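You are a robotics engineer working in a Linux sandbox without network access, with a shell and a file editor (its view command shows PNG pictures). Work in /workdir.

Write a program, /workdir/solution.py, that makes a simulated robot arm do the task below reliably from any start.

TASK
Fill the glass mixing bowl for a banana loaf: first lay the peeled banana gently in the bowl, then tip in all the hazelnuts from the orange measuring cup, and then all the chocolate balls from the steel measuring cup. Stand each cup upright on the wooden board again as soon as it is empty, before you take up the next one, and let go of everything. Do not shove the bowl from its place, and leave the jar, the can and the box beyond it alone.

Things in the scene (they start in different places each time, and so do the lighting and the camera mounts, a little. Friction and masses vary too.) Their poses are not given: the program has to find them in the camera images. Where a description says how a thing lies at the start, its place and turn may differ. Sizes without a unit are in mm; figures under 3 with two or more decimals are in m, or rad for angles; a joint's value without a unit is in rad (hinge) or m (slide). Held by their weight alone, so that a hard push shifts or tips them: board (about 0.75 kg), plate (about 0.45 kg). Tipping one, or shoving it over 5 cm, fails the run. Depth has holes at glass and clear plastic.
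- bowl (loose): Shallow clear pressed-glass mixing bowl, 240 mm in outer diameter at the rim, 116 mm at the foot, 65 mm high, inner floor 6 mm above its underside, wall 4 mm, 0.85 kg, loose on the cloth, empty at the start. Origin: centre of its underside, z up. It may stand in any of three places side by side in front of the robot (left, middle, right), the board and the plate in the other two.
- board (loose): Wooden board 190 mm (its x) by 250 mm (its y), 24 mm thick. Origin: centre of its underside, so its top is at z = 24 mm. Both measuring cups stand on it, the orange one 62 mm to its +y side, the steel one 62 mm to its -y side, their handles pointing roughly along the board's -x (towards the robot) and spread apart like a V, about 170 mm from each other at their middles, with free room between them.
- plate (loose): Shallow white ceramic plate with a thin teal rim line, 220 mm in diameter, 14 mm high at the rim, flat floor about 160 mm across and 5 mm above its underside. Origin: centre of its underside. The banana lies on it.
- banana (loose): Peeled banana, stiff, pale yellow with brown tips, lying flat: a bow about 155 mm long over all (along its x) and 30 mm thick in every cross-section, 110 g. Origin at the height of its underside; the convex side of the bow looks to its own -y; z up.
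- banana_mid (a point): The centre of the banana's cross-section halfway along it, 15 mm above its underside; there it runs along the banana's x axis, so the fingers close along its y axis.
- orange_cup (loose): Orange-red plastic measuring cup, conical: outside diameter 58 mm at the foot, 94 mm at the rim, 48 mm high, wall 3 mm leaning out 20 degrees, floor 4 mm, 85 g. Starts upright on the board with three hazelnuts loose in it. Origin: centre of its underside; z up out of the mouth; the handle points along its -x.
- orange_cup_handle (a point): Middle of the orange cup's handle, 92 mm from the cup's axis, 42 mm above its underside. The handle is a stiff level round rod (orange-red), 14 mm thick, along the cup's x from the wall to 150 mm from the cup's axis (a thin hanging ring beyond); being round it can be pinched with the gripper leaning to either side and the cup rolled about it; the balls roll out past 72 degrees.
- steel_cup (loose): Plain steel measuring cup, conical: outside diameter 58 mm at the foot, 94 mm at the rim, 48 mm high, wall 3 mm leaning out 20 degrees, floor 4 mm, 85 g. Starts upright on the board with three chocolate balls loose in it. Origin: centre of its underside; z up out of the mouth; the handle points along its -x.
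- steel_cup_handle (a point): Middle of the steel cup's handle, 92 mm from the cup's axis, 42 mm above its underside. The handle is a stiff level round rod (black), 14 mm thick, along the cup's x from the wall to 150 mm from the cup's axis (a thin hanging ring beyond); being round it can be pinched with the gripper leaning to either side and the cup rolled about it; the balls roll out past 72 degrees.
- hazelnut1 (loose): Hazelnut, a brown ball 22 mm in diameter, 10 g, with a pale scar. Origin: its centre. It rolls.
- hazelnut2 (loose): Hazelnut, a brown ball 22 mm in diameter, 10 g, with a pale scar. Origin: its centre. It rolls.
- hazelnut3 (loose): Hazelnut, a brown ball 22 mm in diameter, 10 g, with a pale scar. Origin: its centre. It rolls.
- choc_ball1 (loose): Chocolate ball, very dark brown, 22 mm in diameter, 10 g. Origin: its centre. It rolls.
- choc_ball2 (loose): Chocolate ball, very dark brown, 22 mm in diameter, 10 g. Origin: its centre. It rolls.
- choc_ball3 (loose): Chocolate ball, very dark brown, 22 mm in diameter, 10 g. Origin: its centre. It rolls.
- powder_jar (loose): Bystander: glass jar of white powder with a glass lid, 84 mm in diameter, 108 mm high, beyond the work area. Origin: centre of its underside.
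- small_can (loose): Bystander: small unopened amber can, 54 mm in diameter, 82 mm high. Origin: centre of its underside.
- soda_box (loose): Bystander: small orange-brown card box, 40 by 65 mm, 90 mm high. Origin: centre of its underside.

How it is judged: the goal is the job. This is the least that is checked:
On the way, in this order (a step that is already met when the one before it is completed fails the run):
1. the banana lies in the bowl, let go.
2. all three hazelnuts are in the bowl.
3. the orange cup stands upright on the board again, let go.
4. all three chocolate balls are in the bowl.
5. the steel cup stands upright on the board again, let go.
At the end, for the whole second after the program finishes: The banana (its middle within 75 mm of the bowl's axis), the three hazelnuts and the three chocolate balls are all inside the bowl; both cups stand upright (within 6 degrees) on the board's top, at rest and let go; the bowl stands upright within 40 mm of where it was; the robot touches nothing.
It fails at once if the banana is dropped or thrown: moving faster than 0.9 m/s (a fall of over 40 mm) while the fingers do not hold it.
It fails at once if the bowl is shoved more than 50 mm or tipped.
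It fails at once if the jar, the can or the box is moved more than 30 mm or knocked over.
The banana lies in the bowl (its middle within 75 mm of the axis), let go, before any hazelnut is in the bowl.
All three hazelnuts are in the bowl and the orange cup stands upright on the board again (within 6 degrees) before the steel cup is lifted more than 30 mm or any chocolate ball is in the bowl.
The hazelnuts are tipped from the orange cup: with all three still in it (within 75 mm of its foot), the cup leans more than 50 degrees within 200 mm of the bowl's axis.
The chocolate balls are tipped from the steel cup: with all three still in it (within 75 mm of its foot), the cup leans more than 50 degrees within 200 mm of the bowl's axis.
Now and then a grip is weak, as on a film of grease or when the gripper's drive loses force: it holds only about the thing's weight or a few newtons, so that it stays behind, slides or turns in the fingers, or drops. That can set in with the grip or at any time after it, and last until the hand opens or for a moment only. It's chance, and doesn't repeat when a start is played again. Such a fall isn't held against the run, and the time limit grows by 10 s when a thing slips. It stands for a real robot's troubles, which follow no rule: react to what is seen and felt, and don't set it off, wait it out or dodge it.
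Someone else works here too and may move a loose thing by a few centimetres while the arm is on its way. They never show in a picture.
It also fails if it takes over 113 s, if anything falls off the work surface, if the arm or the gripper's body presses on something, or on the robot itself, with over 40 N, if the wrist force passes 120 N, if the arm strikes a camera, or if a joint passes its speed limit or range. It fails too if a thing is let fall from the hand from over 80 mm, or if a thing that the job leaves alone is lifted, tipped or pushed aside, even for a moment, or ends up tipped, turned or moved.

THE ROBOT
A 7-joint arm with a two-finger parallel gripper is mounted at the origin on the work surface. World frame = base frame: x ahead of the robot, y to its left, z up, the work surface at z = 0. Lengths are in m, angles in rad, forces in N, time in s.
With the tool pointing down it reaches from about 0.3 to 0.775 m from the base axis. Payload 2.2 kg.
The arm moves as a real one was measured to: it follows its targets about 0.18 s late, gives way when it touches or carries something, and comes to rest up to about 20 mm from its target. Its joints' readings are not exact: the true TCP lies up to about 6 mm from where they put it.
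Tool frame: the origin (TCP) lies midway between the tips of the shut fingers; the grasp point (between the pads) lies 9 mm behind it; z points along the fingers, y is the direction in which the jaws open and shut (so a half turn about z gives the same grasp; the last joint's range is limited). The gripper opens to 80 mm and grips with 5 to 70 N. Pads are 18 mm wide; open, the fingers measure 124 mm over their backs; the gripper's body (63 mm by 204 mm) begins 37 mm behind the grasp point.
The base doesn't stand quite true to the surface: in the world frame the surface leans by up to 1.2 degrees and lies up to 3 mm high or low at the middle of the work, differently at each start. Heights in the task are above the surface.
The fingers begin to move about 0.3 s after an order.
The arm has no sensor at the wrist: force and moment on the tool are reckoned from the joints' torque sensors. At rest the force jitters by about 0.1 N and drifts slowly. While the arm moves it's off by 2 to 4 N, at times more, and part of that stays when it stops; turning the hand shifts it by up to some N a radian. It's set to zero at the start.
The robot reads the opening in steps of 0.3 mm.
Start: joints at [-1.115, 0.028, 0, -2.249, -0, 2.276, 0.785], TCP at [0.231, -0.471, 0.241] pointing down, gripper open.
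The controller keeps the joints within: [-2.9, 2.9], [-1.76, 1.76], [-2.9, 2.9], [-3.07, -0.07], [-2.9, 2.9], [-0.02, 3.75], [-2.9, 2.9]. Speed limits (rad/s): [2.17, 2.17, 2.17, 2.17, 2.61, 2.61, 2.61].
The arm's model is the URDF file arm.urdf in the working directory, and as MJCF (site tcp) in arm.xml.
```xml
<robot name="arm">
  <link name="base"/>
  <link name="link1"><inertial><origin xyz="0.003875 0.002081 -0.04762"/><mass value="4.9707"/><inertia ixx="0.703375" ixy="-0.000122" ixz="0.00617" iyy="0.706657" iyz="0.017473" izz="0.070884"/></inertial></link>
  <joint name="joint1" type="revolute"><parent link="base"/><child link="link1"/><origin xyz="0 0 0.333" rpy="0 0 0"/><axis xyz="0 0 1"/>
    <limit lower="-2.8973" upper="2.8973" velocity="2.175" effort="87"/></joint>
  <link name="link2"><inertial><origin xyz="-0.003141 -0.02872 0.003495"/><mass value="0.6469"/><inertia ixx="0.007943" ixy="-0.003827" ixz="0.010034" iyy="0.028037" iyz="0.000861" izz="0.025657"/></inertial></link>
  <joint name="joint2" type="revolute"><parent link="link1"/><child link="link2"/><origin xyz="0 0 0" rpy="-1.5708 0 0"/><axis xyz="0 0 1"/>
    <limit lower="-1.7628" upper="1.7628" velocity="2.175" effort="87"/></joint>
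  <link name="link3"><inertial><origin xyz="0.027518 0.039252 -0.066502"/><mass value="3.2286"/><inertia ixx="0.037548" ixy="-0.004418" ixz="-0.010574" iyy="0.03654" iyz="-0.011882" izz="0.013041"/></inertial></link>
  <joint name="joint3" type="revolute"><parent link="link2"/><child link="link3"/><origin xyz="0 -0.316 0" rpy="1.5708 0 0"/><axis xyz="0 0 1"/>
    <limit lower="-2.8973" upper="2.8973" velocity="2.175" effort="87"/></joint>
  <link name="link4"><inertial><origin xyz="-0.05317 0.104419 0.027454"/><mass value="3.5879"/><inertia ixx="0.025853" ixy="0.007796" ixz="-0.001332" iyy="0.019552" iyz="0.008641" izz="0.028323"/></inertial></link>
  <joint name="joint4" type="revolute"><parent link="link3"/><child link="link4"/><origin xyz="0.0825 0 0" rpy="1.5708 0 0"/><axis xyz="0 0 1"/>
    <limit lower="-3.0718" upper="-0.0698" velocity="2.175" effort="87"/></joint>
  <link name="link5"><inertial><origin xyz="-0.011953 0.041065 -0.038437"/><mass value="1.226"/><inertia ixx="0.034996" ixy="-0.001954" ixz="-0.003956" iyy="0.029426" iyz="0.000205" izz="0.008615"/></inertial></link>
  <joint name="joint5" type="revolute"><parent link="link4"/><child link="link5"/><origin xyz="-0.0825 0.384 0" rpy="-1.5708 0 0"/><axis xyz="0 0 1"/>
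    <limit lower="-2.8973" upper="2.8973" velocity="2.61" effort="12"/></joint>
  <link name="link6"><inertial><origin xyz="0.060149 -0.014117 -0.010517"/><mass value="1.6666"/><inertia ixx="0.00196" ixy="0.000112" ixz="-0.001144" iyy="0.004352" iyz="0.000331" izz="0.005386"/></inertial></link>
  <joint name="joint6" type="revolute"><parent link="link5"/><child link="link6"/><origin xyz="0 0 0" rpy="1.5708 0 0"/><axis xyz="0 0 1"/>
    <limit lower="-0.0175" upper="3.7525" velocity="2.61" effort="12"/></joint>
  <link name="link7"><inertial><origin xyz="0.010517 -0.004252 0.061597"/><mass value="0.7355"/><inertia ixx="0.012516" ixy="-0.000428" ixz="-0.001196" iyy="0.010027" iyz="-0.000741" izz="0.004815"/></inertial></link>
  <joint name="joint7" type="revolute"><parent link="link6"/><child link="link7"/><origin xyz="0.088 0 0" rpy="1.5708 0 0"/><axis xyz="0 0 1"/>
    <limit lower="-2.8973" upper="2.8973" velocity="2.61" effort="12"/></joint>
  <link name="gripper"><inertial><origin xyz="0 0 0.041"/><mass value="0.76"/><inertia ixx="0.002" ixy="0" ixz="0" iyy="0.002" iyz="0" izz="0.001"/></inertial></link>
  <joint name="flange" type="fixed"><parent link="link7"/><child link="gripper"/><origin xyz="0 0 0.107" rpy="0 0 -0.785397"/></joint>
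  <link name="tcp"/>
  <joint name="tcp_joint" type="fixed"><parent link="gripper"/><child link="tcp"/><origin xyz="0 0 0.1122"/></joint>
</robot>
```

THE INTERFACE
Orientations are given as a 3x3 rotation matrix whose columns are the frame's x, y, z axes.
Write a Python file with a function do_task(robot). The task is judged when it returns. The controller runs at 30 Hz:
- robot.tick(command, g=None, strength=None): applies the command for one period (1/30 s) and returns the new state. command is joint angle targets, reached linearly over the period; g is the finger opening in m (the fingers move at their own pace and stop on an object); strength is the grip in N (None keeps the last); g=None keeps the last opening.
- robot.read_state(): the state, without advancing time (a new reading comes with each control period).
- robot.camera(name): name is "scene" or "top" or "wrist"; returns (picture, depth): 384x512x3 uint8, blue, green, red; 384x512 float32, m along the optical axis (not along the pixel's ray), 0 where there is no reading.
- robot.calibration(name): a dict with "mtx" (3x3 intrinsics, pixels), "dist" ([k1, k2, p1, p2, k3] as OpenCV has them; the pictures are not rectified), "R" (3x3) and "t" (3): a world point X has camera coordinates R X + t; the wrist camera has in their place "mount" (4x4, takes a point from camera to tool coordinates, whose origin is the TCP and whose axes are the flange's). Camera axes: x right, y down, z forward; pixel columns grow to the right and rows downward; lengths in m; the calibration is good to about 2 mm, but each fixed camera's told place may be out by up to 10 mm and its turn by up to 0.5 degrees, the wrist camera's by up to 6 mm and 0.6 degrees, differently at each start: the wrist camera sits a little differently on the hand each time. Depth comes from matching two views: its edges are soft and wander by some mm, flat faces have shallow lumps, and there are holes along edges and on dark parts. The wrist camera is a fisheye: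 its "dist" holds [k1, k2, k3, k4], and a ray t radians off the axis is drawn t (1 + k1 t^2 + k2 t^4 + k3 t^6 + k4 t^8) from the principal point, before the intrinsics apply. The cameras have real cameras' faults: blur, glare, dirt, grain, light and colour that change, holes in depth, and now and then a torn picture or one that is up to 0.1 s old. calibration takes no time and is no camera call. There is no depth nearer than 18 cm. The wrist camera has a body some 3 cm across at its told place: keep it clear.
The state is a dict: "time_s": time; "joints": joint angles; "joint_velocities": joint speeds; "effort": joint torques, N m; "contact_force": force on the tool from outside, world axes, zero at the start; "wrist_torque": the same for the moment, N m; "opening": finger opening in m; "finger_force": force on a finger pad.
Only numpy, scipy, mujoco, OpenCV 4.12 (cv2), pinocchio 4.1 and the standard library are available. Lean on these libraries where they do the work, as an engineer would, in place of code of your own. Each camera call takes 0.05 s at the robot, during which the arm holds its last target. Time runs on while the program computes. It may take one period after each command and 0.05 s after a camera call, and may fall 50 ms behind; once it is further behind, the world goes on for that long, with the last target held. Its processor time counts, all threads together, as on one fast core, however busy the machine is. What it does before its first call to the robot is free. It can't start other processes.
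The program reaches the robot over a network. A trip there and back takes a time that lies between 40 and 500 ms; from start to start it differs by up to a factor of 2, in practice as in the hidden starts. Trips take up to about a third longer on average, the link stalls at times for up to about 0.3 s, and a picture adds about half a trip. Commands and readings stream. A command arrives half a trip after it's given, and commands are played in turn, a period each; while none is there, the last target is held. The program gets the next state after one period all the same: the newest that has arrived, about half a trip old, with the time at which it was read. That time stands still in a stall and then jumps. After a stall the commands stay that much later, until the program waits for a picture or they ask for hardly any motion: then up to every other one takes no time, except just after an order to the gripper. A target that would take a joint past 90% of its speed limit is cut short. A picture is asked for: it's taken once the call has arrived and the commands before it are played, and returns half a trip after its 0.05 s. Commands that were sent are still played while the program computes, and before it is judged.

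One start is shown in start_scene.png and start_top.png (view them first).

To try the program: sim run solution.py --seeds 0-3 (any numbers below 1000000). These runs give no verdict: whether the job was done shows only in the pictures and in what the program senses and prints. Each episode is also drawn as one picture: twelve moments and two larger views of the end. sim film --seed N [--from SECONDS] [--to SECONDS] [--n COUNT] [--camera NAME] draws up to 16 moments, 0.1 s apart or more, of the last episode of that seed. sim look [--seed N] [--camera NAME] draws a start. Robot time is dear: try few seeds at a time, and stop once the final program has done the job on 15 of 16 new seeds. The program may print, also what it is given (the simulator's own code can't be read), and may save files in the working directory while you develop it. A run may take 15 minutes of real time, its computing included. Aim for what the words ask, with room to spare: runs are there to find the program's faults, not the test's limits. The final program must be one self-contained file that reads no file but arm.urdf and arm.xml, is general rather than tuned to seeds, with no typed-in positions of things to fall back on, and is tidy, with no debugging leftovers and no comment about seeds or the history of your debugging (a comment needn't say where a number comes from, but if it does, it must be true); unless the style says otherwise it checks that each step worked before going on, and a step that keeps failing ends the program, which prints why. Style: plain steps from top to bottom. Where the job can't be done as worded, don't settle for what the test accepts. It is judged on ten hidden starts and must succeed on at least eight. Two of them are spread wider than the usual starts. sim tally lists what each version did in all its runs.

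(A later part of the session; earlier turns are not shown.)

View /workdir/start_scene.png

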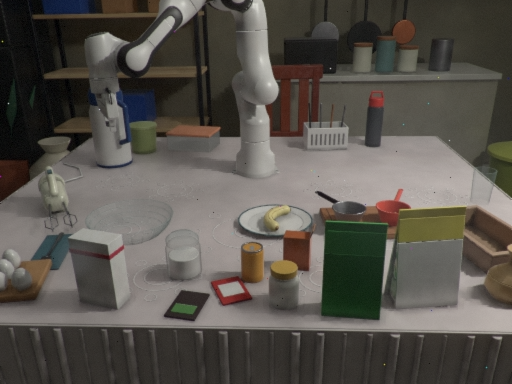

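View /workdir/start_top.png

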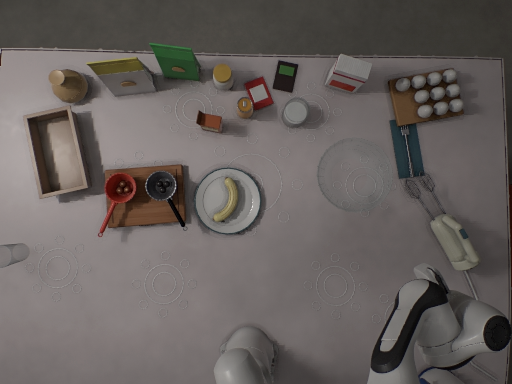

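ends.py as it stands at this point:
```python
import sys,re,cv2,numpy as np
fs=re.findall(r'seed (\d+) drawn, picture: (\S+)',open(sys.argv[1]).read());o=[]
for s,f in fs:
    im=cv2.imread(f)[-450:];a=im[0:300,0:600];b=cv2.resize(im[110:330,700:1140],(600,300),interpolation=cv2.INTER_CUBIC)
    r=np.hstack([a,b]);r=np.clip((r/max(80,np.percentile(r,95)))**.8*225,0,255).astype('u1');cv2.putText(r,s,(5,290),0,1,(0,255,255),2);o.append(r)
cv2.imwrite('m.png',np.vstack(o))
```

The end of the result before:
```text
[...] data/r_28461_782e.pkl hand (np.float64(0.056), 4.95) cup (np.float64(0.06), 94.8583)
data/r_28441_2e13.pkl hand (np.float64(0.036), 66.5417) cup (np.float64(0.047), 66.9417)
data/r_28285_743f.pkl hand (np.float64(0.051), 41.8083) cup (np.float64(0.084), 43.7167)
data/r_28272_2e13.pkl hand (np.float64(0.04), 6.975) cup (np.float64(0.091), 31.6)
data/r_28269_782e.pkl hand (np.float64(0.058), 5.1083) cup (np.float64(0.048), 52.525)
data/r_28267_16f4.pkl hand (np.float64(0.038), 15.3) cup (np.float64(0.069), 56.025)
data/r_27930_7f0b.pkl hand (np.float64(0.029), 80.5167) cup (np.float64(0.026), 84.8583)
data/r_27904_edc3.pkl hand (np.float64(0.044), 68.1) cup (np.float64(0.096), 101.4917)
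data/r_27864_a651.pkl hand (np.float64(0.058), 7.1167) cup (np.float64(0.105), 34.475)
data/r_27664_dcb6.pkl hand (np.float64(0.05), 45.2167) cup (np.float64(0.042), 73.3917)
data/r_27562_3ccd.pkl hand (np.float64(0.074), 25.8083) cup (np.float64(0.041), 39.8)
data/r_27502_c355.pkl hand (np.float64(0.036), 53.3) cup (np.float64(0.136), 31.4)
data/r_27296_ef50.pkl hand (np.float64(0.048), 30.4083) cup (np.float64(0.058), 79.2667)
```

```bash
cd /workdir; md5sum solution.py; sim run solution.py --seeds 200-203 > o1; grep -v drawn o1; python3 ends.py o1; cp m.png m0.png;  sim run solution.py --seeds 204-207 > o2; grep -v drawn o2; python3 ends.py o2
```

View /workdir/m0.png

View /workdir/m.png

```text
19240ef417faf273404175b7d2f3713e  solution.py
seed 200: ran (69.75 s, 1.42 s of it while the program computed)
  peaks (forces smoothed over 0.04 s; joint_speed as a share of its limit): {'wrist_N': 6.35, 'joint_speed': 0.65}
  printed:
    Done: the bowl is filled and both cups stand on the board.
seed 201: ran (90.6 s, 1.49 s of it while the program computed)
  peaks (forces smoothed over 0.04 s; joint_speed as a share of its limit): {'wrist_N': 5.07, 'joint_speed': 0.63}
  printed:
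    The banana was not held; trying again.
    The cup is slipping in the fingers.
    The orange cup is not empty; taking it up again.
    Done: the bowl is filled and both cups stand on the board.
seed 202: ran (73.69 s, 1.27 s of it while the program computed)
  peaks (forces smoothed over 0.04 s; joint_speed as a share of its limit): {'wrist_N': 4.83, 'joint_speed': 0.66}
  printed:
    Done: the bowl is filled and both cups stand on the board.
seed 203: ran (69.08 s, 1.66 s of it while the program computed)
  peaks (forces smoothed over 0.04 s; joint_speed as a share of its limit): {'wrist_N': 7.03, 'joint_speed': 0.66}
  printed:
    Done: the bowl is filled and both cups stand on the board.
4 run
seed 204: ran (67.98 s, 1.18 s of it while the program computed)
  peaks (forces smoothed over 0.04 s; joint_speed as a share of its limit): {'wrist_N': 5.27, 'joint_speed': 0.61}
  printed:
    Done: the bowl is filled and both cups stand on the board.
seed 205: ran (67.23 s, 1.38 s of it while the program computed)
  peaks (forces smoothed over 0.04 s; joint_speed as a share of its limit): {'wrist_N': 4.37, 'joint_speed': 0.64}
  printed:
    Done: the bowl is filled and both cups stand on the board.
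seed 206: ran (77.88 s, 1.42 s of it while the program computed)
  peaks (forces smoothed over 0.04 s; joint_speed as a share of its limit): {'wrist_N': 4.17, 'joint_speed': 0.62}
  printed:
    The orange cup's handle was not held firmly.
    The orange cup is not empty; taking it up again.
    Done: the bowl is filled and both cups stand on the board.
seed 207: ran (83.36 s, 1.75 s of it while the program computed)
  peaks (forces smoothed over 0.04 s; joint_speed as a share of its limit): {'wrist_N': 4.96, 'joint_speed': 0.63}
  printed:
    The cup is slipping in the fingers.
    The steel cup is not empty; taking it up again.
    Done: the bowl is filled and both cups stand on the board.
4 run
```

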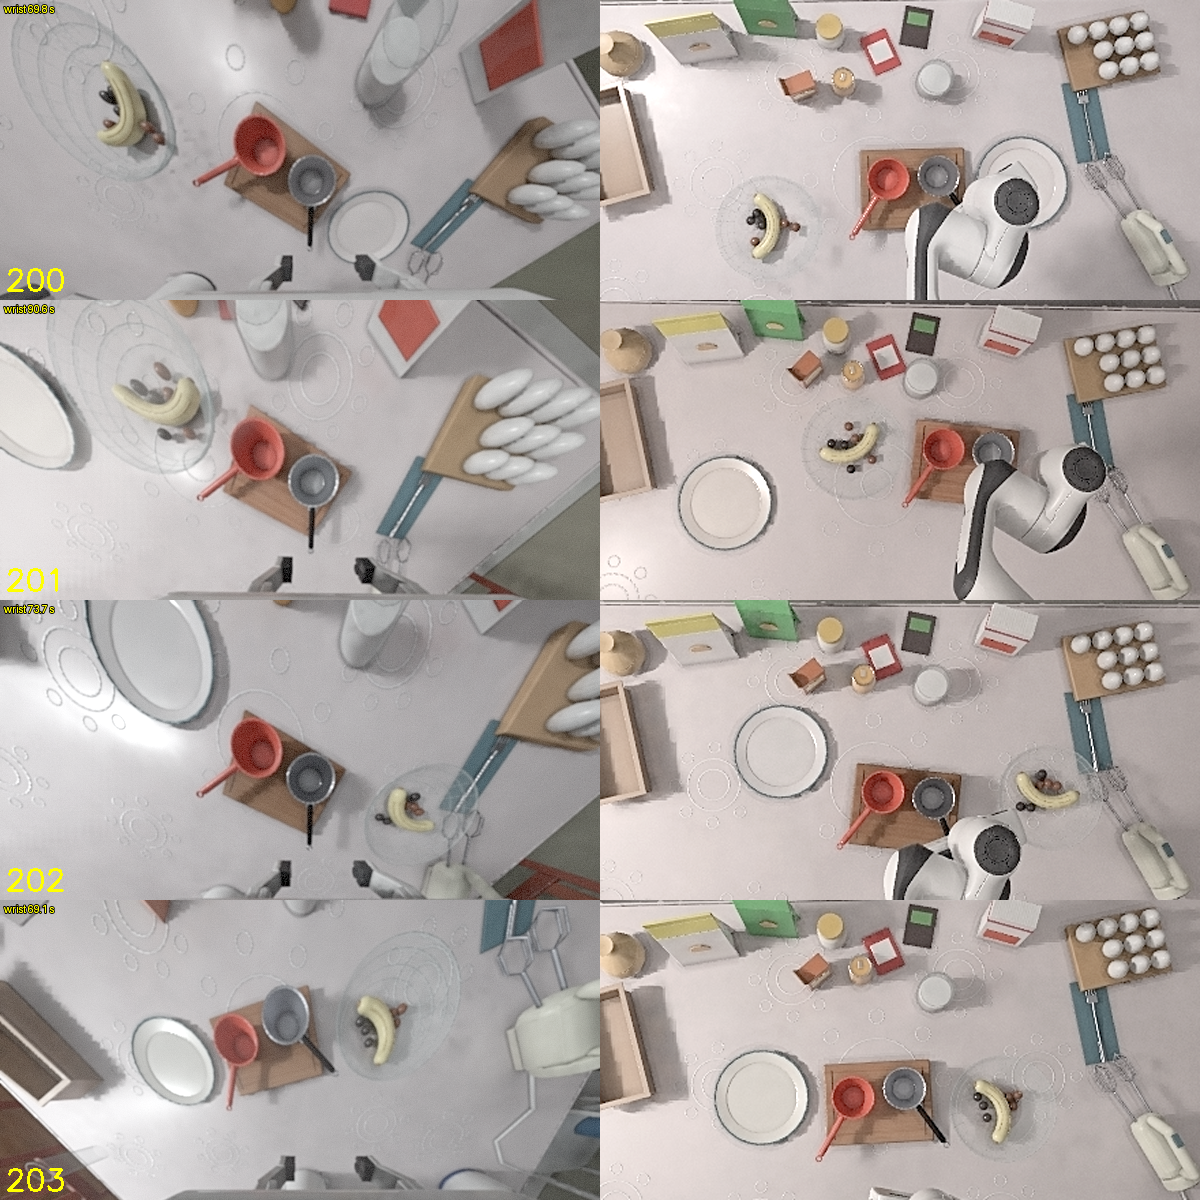

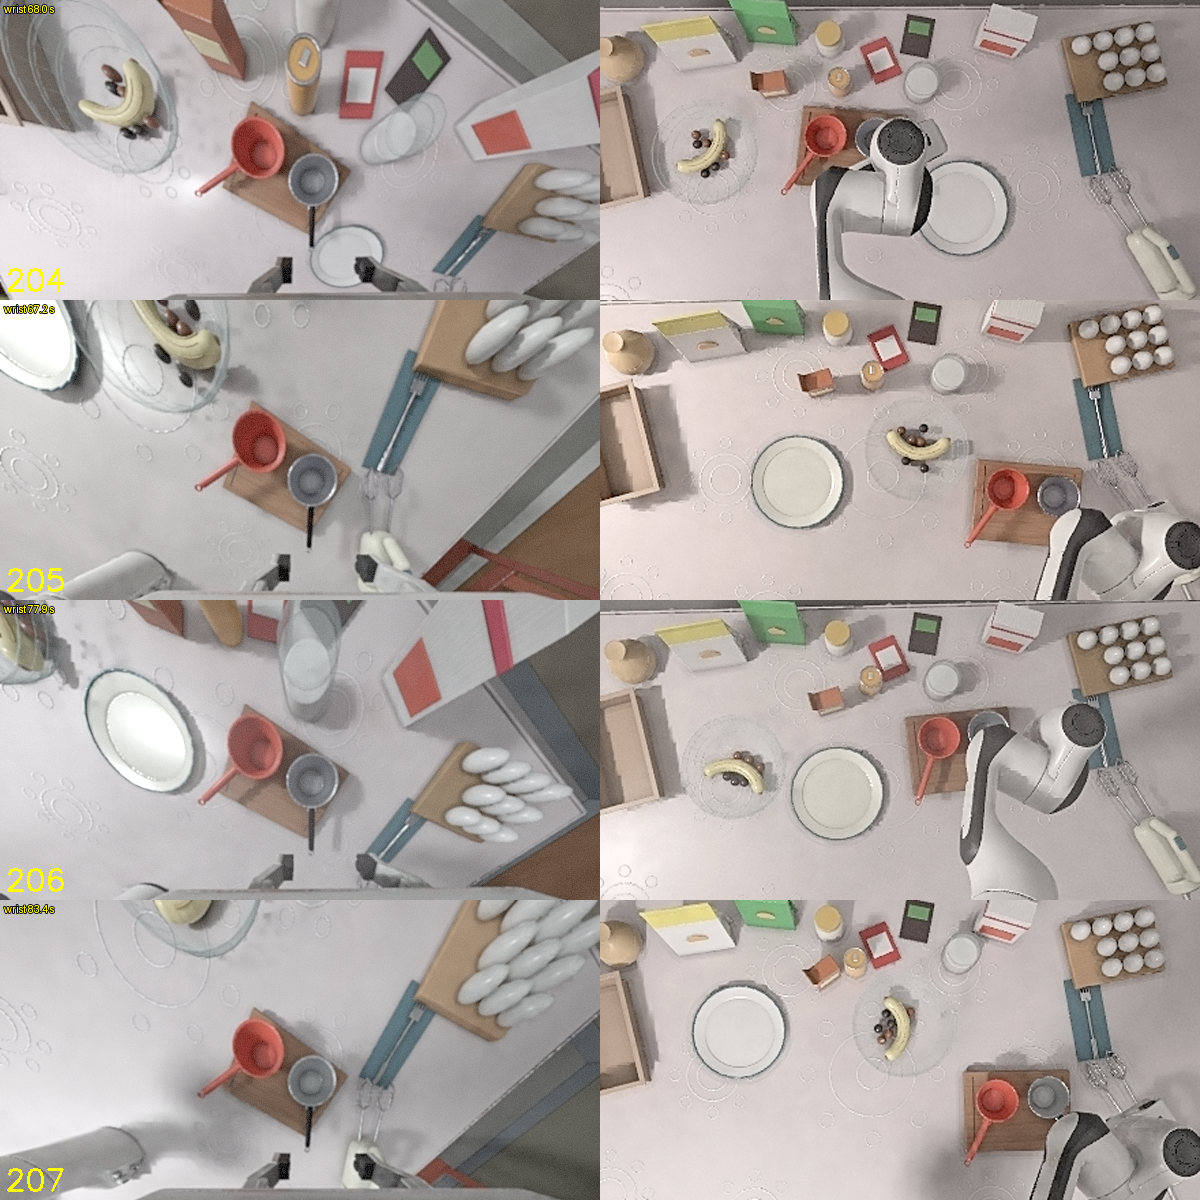

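```bash
cd /workdir; sim run solution.py --seeds 208-211 > o3; grep -v drawn o3; python3 ends.py o3; cp m.png m0.png;  sim run solution.py --seeds 212-215 > o4; grep -v drawn o4; python3 ends.py o4; sim film --seed 207 --from 0 --to 83 --n 4 --camera top
```

View /workdir/m0.png

View /workdir/m.png

```text
seed 208: ran (71.43 s, 1.34 s of it while the program computed)
  peaks (forces smoothed over 0.04 s; joint_speed as a share of its limit): {'wrist_N': 4.72, 'joint_speed': 0.65}
  printed:
    Done: the bowl is filled and both cups stand on the board.
seed 209: ran (69.93 s, 1.52 s of it while the program computed)
  peaks (forces smoothed over 0.04 s; joint_speed as a share of its limit): {'wrist_N': 6.08, 'joint_speed': 0.6}
  printed:
    Done: the bowl is filled and both cups stand on the board.
seed 210: ran (69.82 s, 1.51 s of it while the program computed)
  peaks (forces smoothed over 0.04 s; joint_speed as a share of its limit): {'wrist_N': 5.14, 'joint_speed': 0.61}
  printed:
    Done: the bowl is filled and both cups stand on the board.
seed 211: ran (74.67 s, 1.51 s of it while the program computed)
  peaks (forces smoothed over 0.04 s; joint_speed as a share of its limit): {'wrist_N': 5.83, 'joint_speed': 0.64}
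  printed:
    The steel cup's handle was not held firmly.
    The steel cup is not empty; taking it up again.
    Done: the bowl is filled and both cups stand on the board.
4 run
seed 212: ran (72.18 s, 1.5 s of it while the program computed)
  peaks (forces smoothed over 0.04 s; joint_speed as a share of its limit): {'wrist_N': 6.6, 'joint_speed': 0.6}
  printed:
    Done: the bowl is filled and both cups stand on the board.
seed 213: ran (69.6 s, 1.44 s of it while the program computed)
  peaks (forces smoothed over 0.04 s; joint_speed as a share of its limit): {'wrist_N': 6.68, 'joint_speed': 0.66}
  printed:
    Done: the bowl is filled and both cups stand on the board.
seed 214: ran (69.66 s, 1.42 s of it while the program computed)
  peaks (forces smoothed over 0.04 s; joint_speed as a share of its limit): {'wrist_N': 5.09, 'joint_speed': 0.59}
  printed:
    Done: the bowl is filled and both cups stand on the board.
seed 215: ran (70.23 s, 1.57 s of it while the program computed)
  peaks (forces smoothed over 0.04 s; joint_speed as a share of its limit): {'wrist_N': 3.97, 'joint_speed': 0.65}
  printed:
    Done: the bowl is filled and both cups stand on the board.
4 run
picture: /workdir/pics/part_2_207.png
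```

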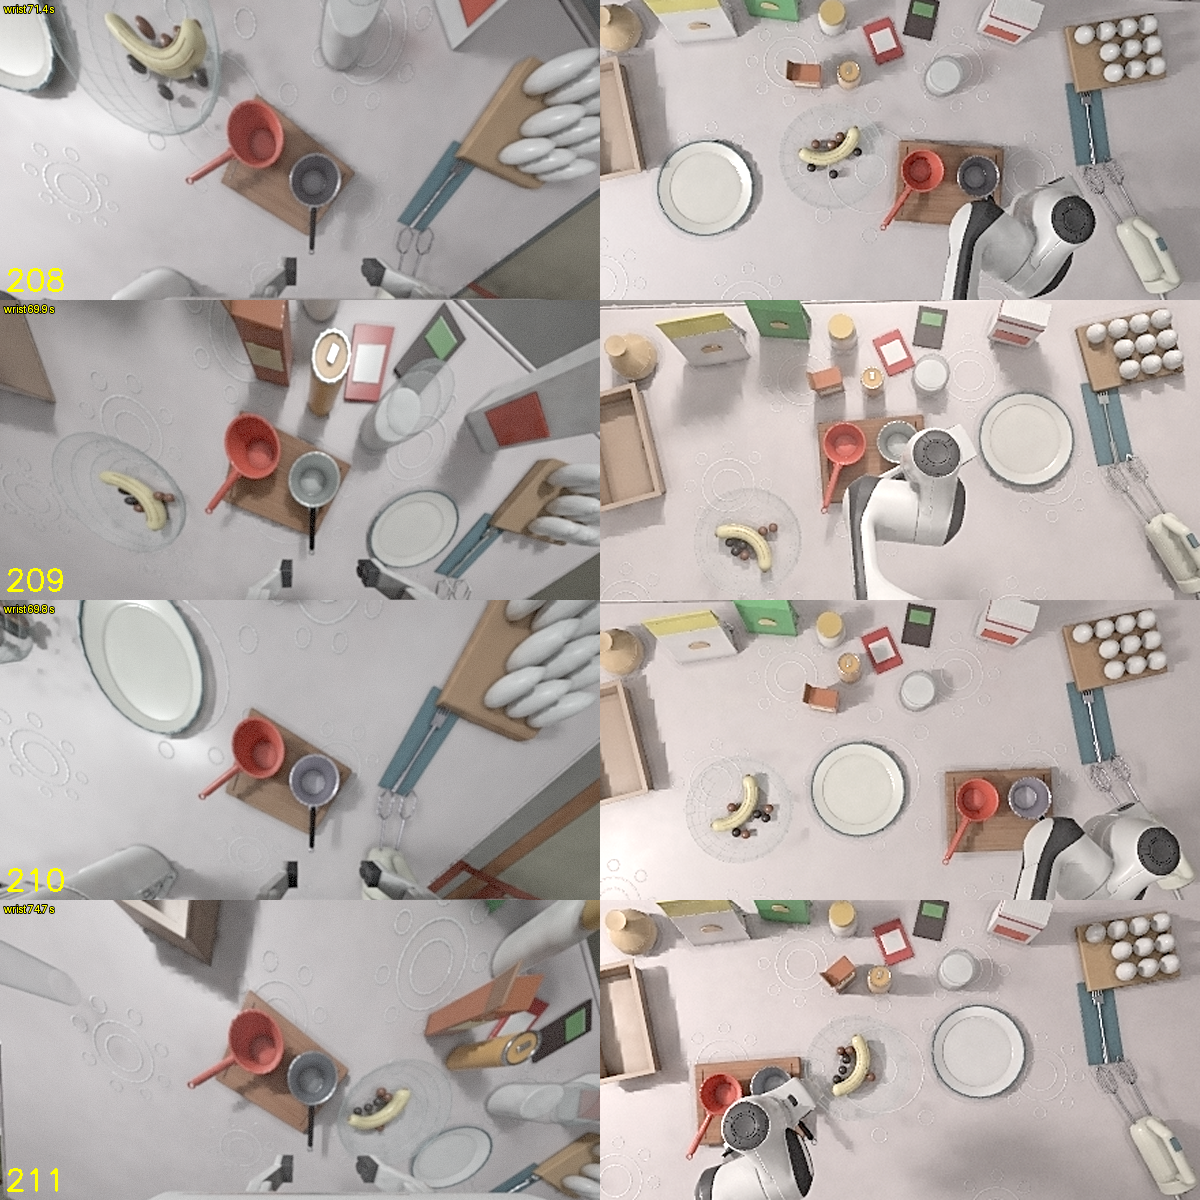

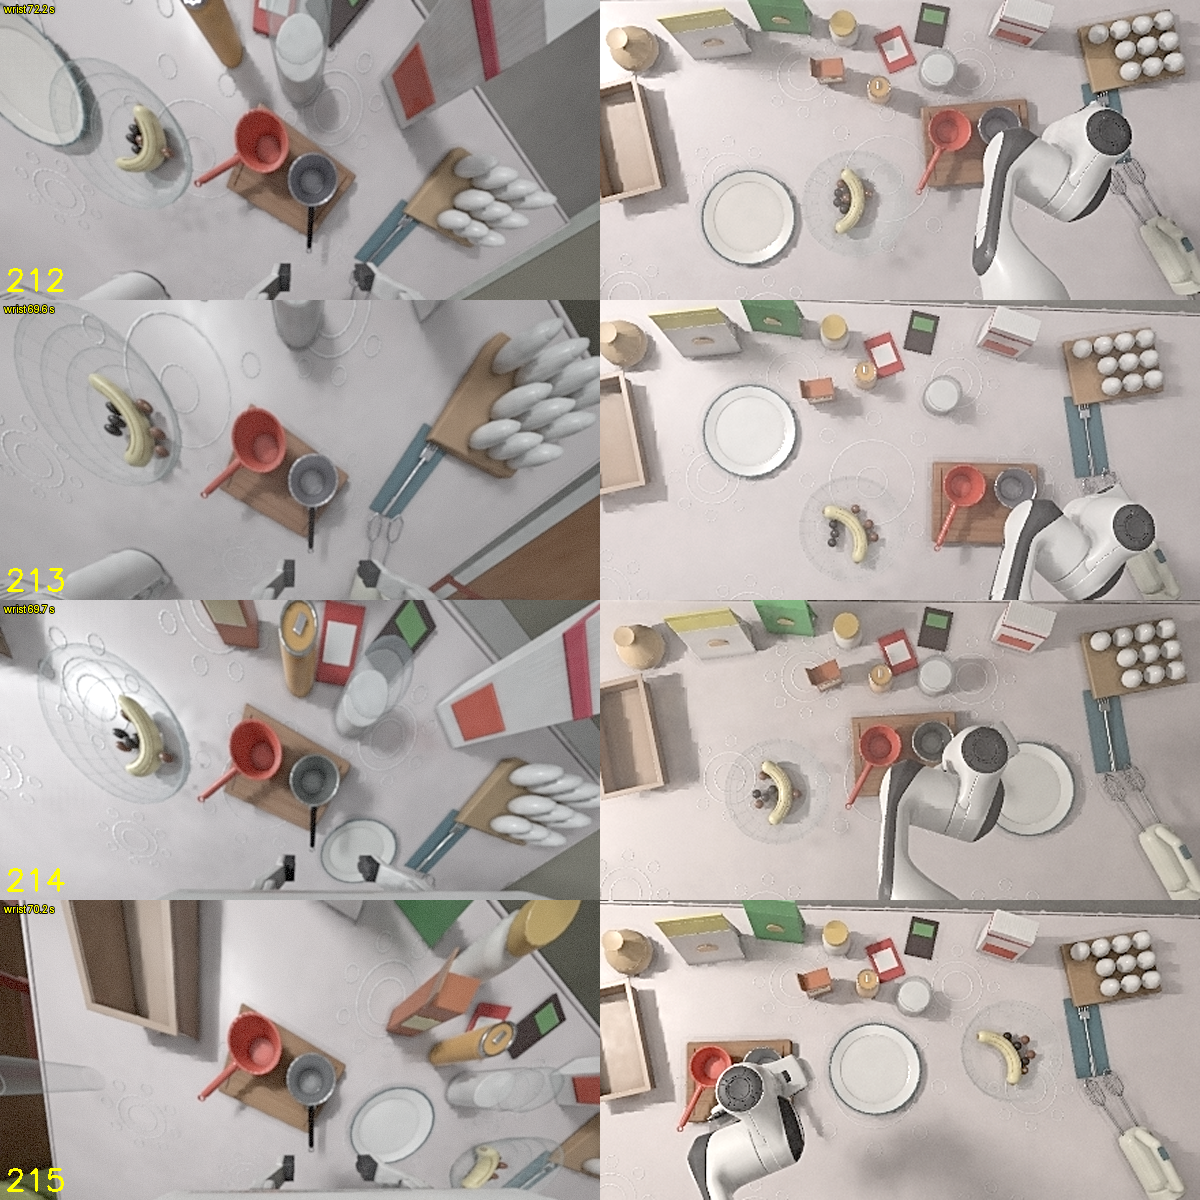

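View /workdir/pics/part_2_207.png

```bash
cd /workdir; md5sum solution.py; sim tally solution.py | tail -12; mkdir -p dev; mv v*.py probe*.py plot.py sheet.py off.py moved.py audit.py ends.py dev.py dev_s.py devwrap.py *.sh o1 o2 o3 o4 m*.png old data dev/; rm -rf __pycache__; ls; grep -n -i "seed\|debug\|open(" solution.py; awk 'length>120' solution.py | wc -l
```

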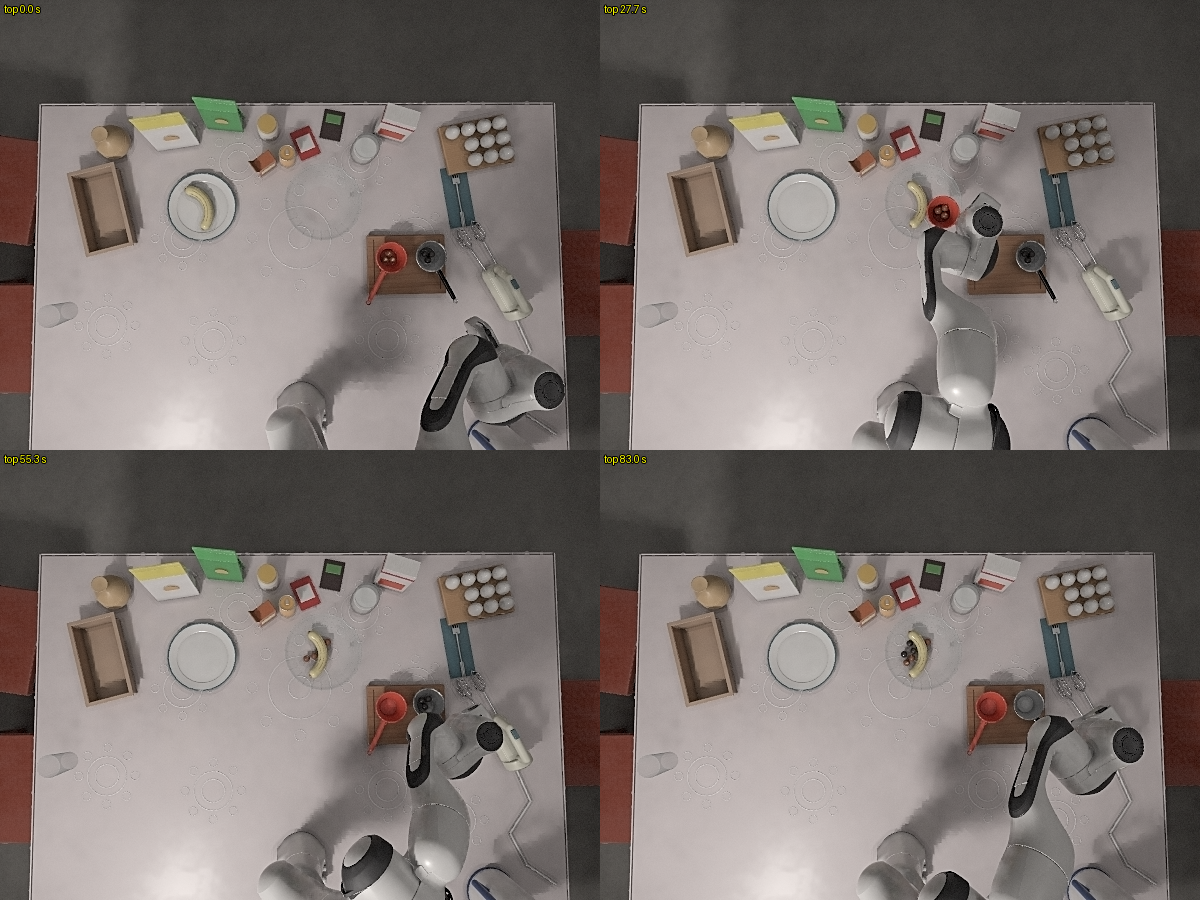

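```text
19240ef417faf273404175b7d2f3713e  solution.py
version 10, dev_i12.py: 1 runs, on seeds 12; peak wrist force 9 N, highest fall 50 mm, largest shift of a thing to be left alone 0 mm
version 11, dev_i11.py: 1 runs, on seeds 11; peak wrist force 6 N, highest fall 30 mm, largest shift of a thing to be left alone 0 mm
version 12, dev_i10.py: 1 runs, on seeds 10; peak wrist force 6 N, highest fall 52 mm, largest shift of a thing to be left alone 1 mm
version 13, dev.py: 4 runs, on seeds 13-16; peak wrist force 4 N, highest fall 50 mm, largest shift of a thing to be left alone 0 mm
version 14, dev_i16.py: 1 runs, on seeds 16; peak wrist force 4 N, highest fall 62 mm, largest shift of a thing to be left alone 2 mm
version 15, dev_i15.py: 1 runs, on seeds 15; peak wrist force 4 N, highest fall 63 mm, largest shift of a thing to be left alone 0 mm
version 16, dev_i15.py: 1 runs, on seeds 15; peak wrist force 4 N, highest fall 23 mm, largest shift of a thing to be left alone 0 mm
version 17, dev_i17.py: 1 runs, on seeds 17; peak wrist force 6 N, highest fall 40 mm, largest shift of a thing to be left alone 0 mm
version 18, dev_s.py: 1 runs, on seeds 15; peak wrist force 4 N, highest fall 26 mm, largest shift of a thing to be left alone 0 mm
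version 19, solution.py: 4 runs, on seeds 100-103; peak wrist force 6 N, highest fall 32 mm, largest shift of a thing to be left alone 144 mm
version 20, dev.py: 1 runs, on seeds 103; peak wrist force 4 N, highest fall 28 mm, largest shift of a thing to be left alone 0 mm
version 21, solution.py as it stands: 16 runs, on seeds 200-215; peak wrist force 7 N, highest fall 55 mm, largest shift of a thing to be left alone 1 mm
arm.urdf
arm.xml
dev
pics
solution.py
start_scene.png
start_top.png
0
```

```bash
cd /workdir; sim tally | cut -c1-200; sim film --seed 101 --from 0 --to 22 --n 16 --camera top
```

View /workdir/pics/film_36_101.png

```text
versions 1-9: 20 runs
version 10, dev_i12.py: 1 runs, on seeds 12; peak wrist force 9 N, highest fall 50 mm, largest shift of a thing to be left alone 0 mm
version 11, dev_i11.py: 1 runs, on seeds 11; peak wrist force 6 N, highest fall 30 mm, largest shift of a thing to be left alone 0 mm
version 12, dev_i10.py: 1 runs, on seeds 10; peak wrist force 6 N, highest fall 52 mm, largest shift of a thing to be left alone 1 mm
version 13, dev.py: 4 runs, on seeds 13-16; peak wrist force 4 N, highest fall 50 mm, largest shift of a thing to be left alone 0 mm
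version 14, dev_i16.py: 1 runs, on seeds 16; peak wrist force 4 N, highest fall 62 mm, largest shift of a thing to be left alone 2 mm
version 15, dev_i15.py: 1 runs, on seeds 15; peak wrist force 4 N, highest fall 63 mm, largest shift of a thing to be left alone 0 mm
version 16, dev_i15.py: 1 runs, on seeds 15; peak wrist force 4 N, highest fall 23 mm, largest shift of a thing to be left alone 0 mm
version 17, dev_i17.py: 1 runs, on seeds 17; peak wrist force 6 N, highest fall 40 mm, largest shift of a thing to be left alone 0 mm
version 18, dev_s.py: 1 runs, on seeds 15; peak wrist force 4 N, highest fall 26 mm, largest shift of a thing to be left alone 0 mm
version 19, solution.py: 4 runs, on seeds 100-103; peak wrist force 6 N, highest fall 32 mm, largest shift of a thing to be left alone 144 mm
version 20, dev.py: 1 runs, on seeds 103; peak wrist force 4 N, highest fall 28 mm, largest shift of a thing to be left alone 0 mm
version 21, solution.py as it stands: 16 runs, on seeds 200-215; peak wrist force 7 N, highest fall 55 mm, largest shift of a thing to be left alone 1 mm
picture: /workdir/pics/part_3_101.png
```

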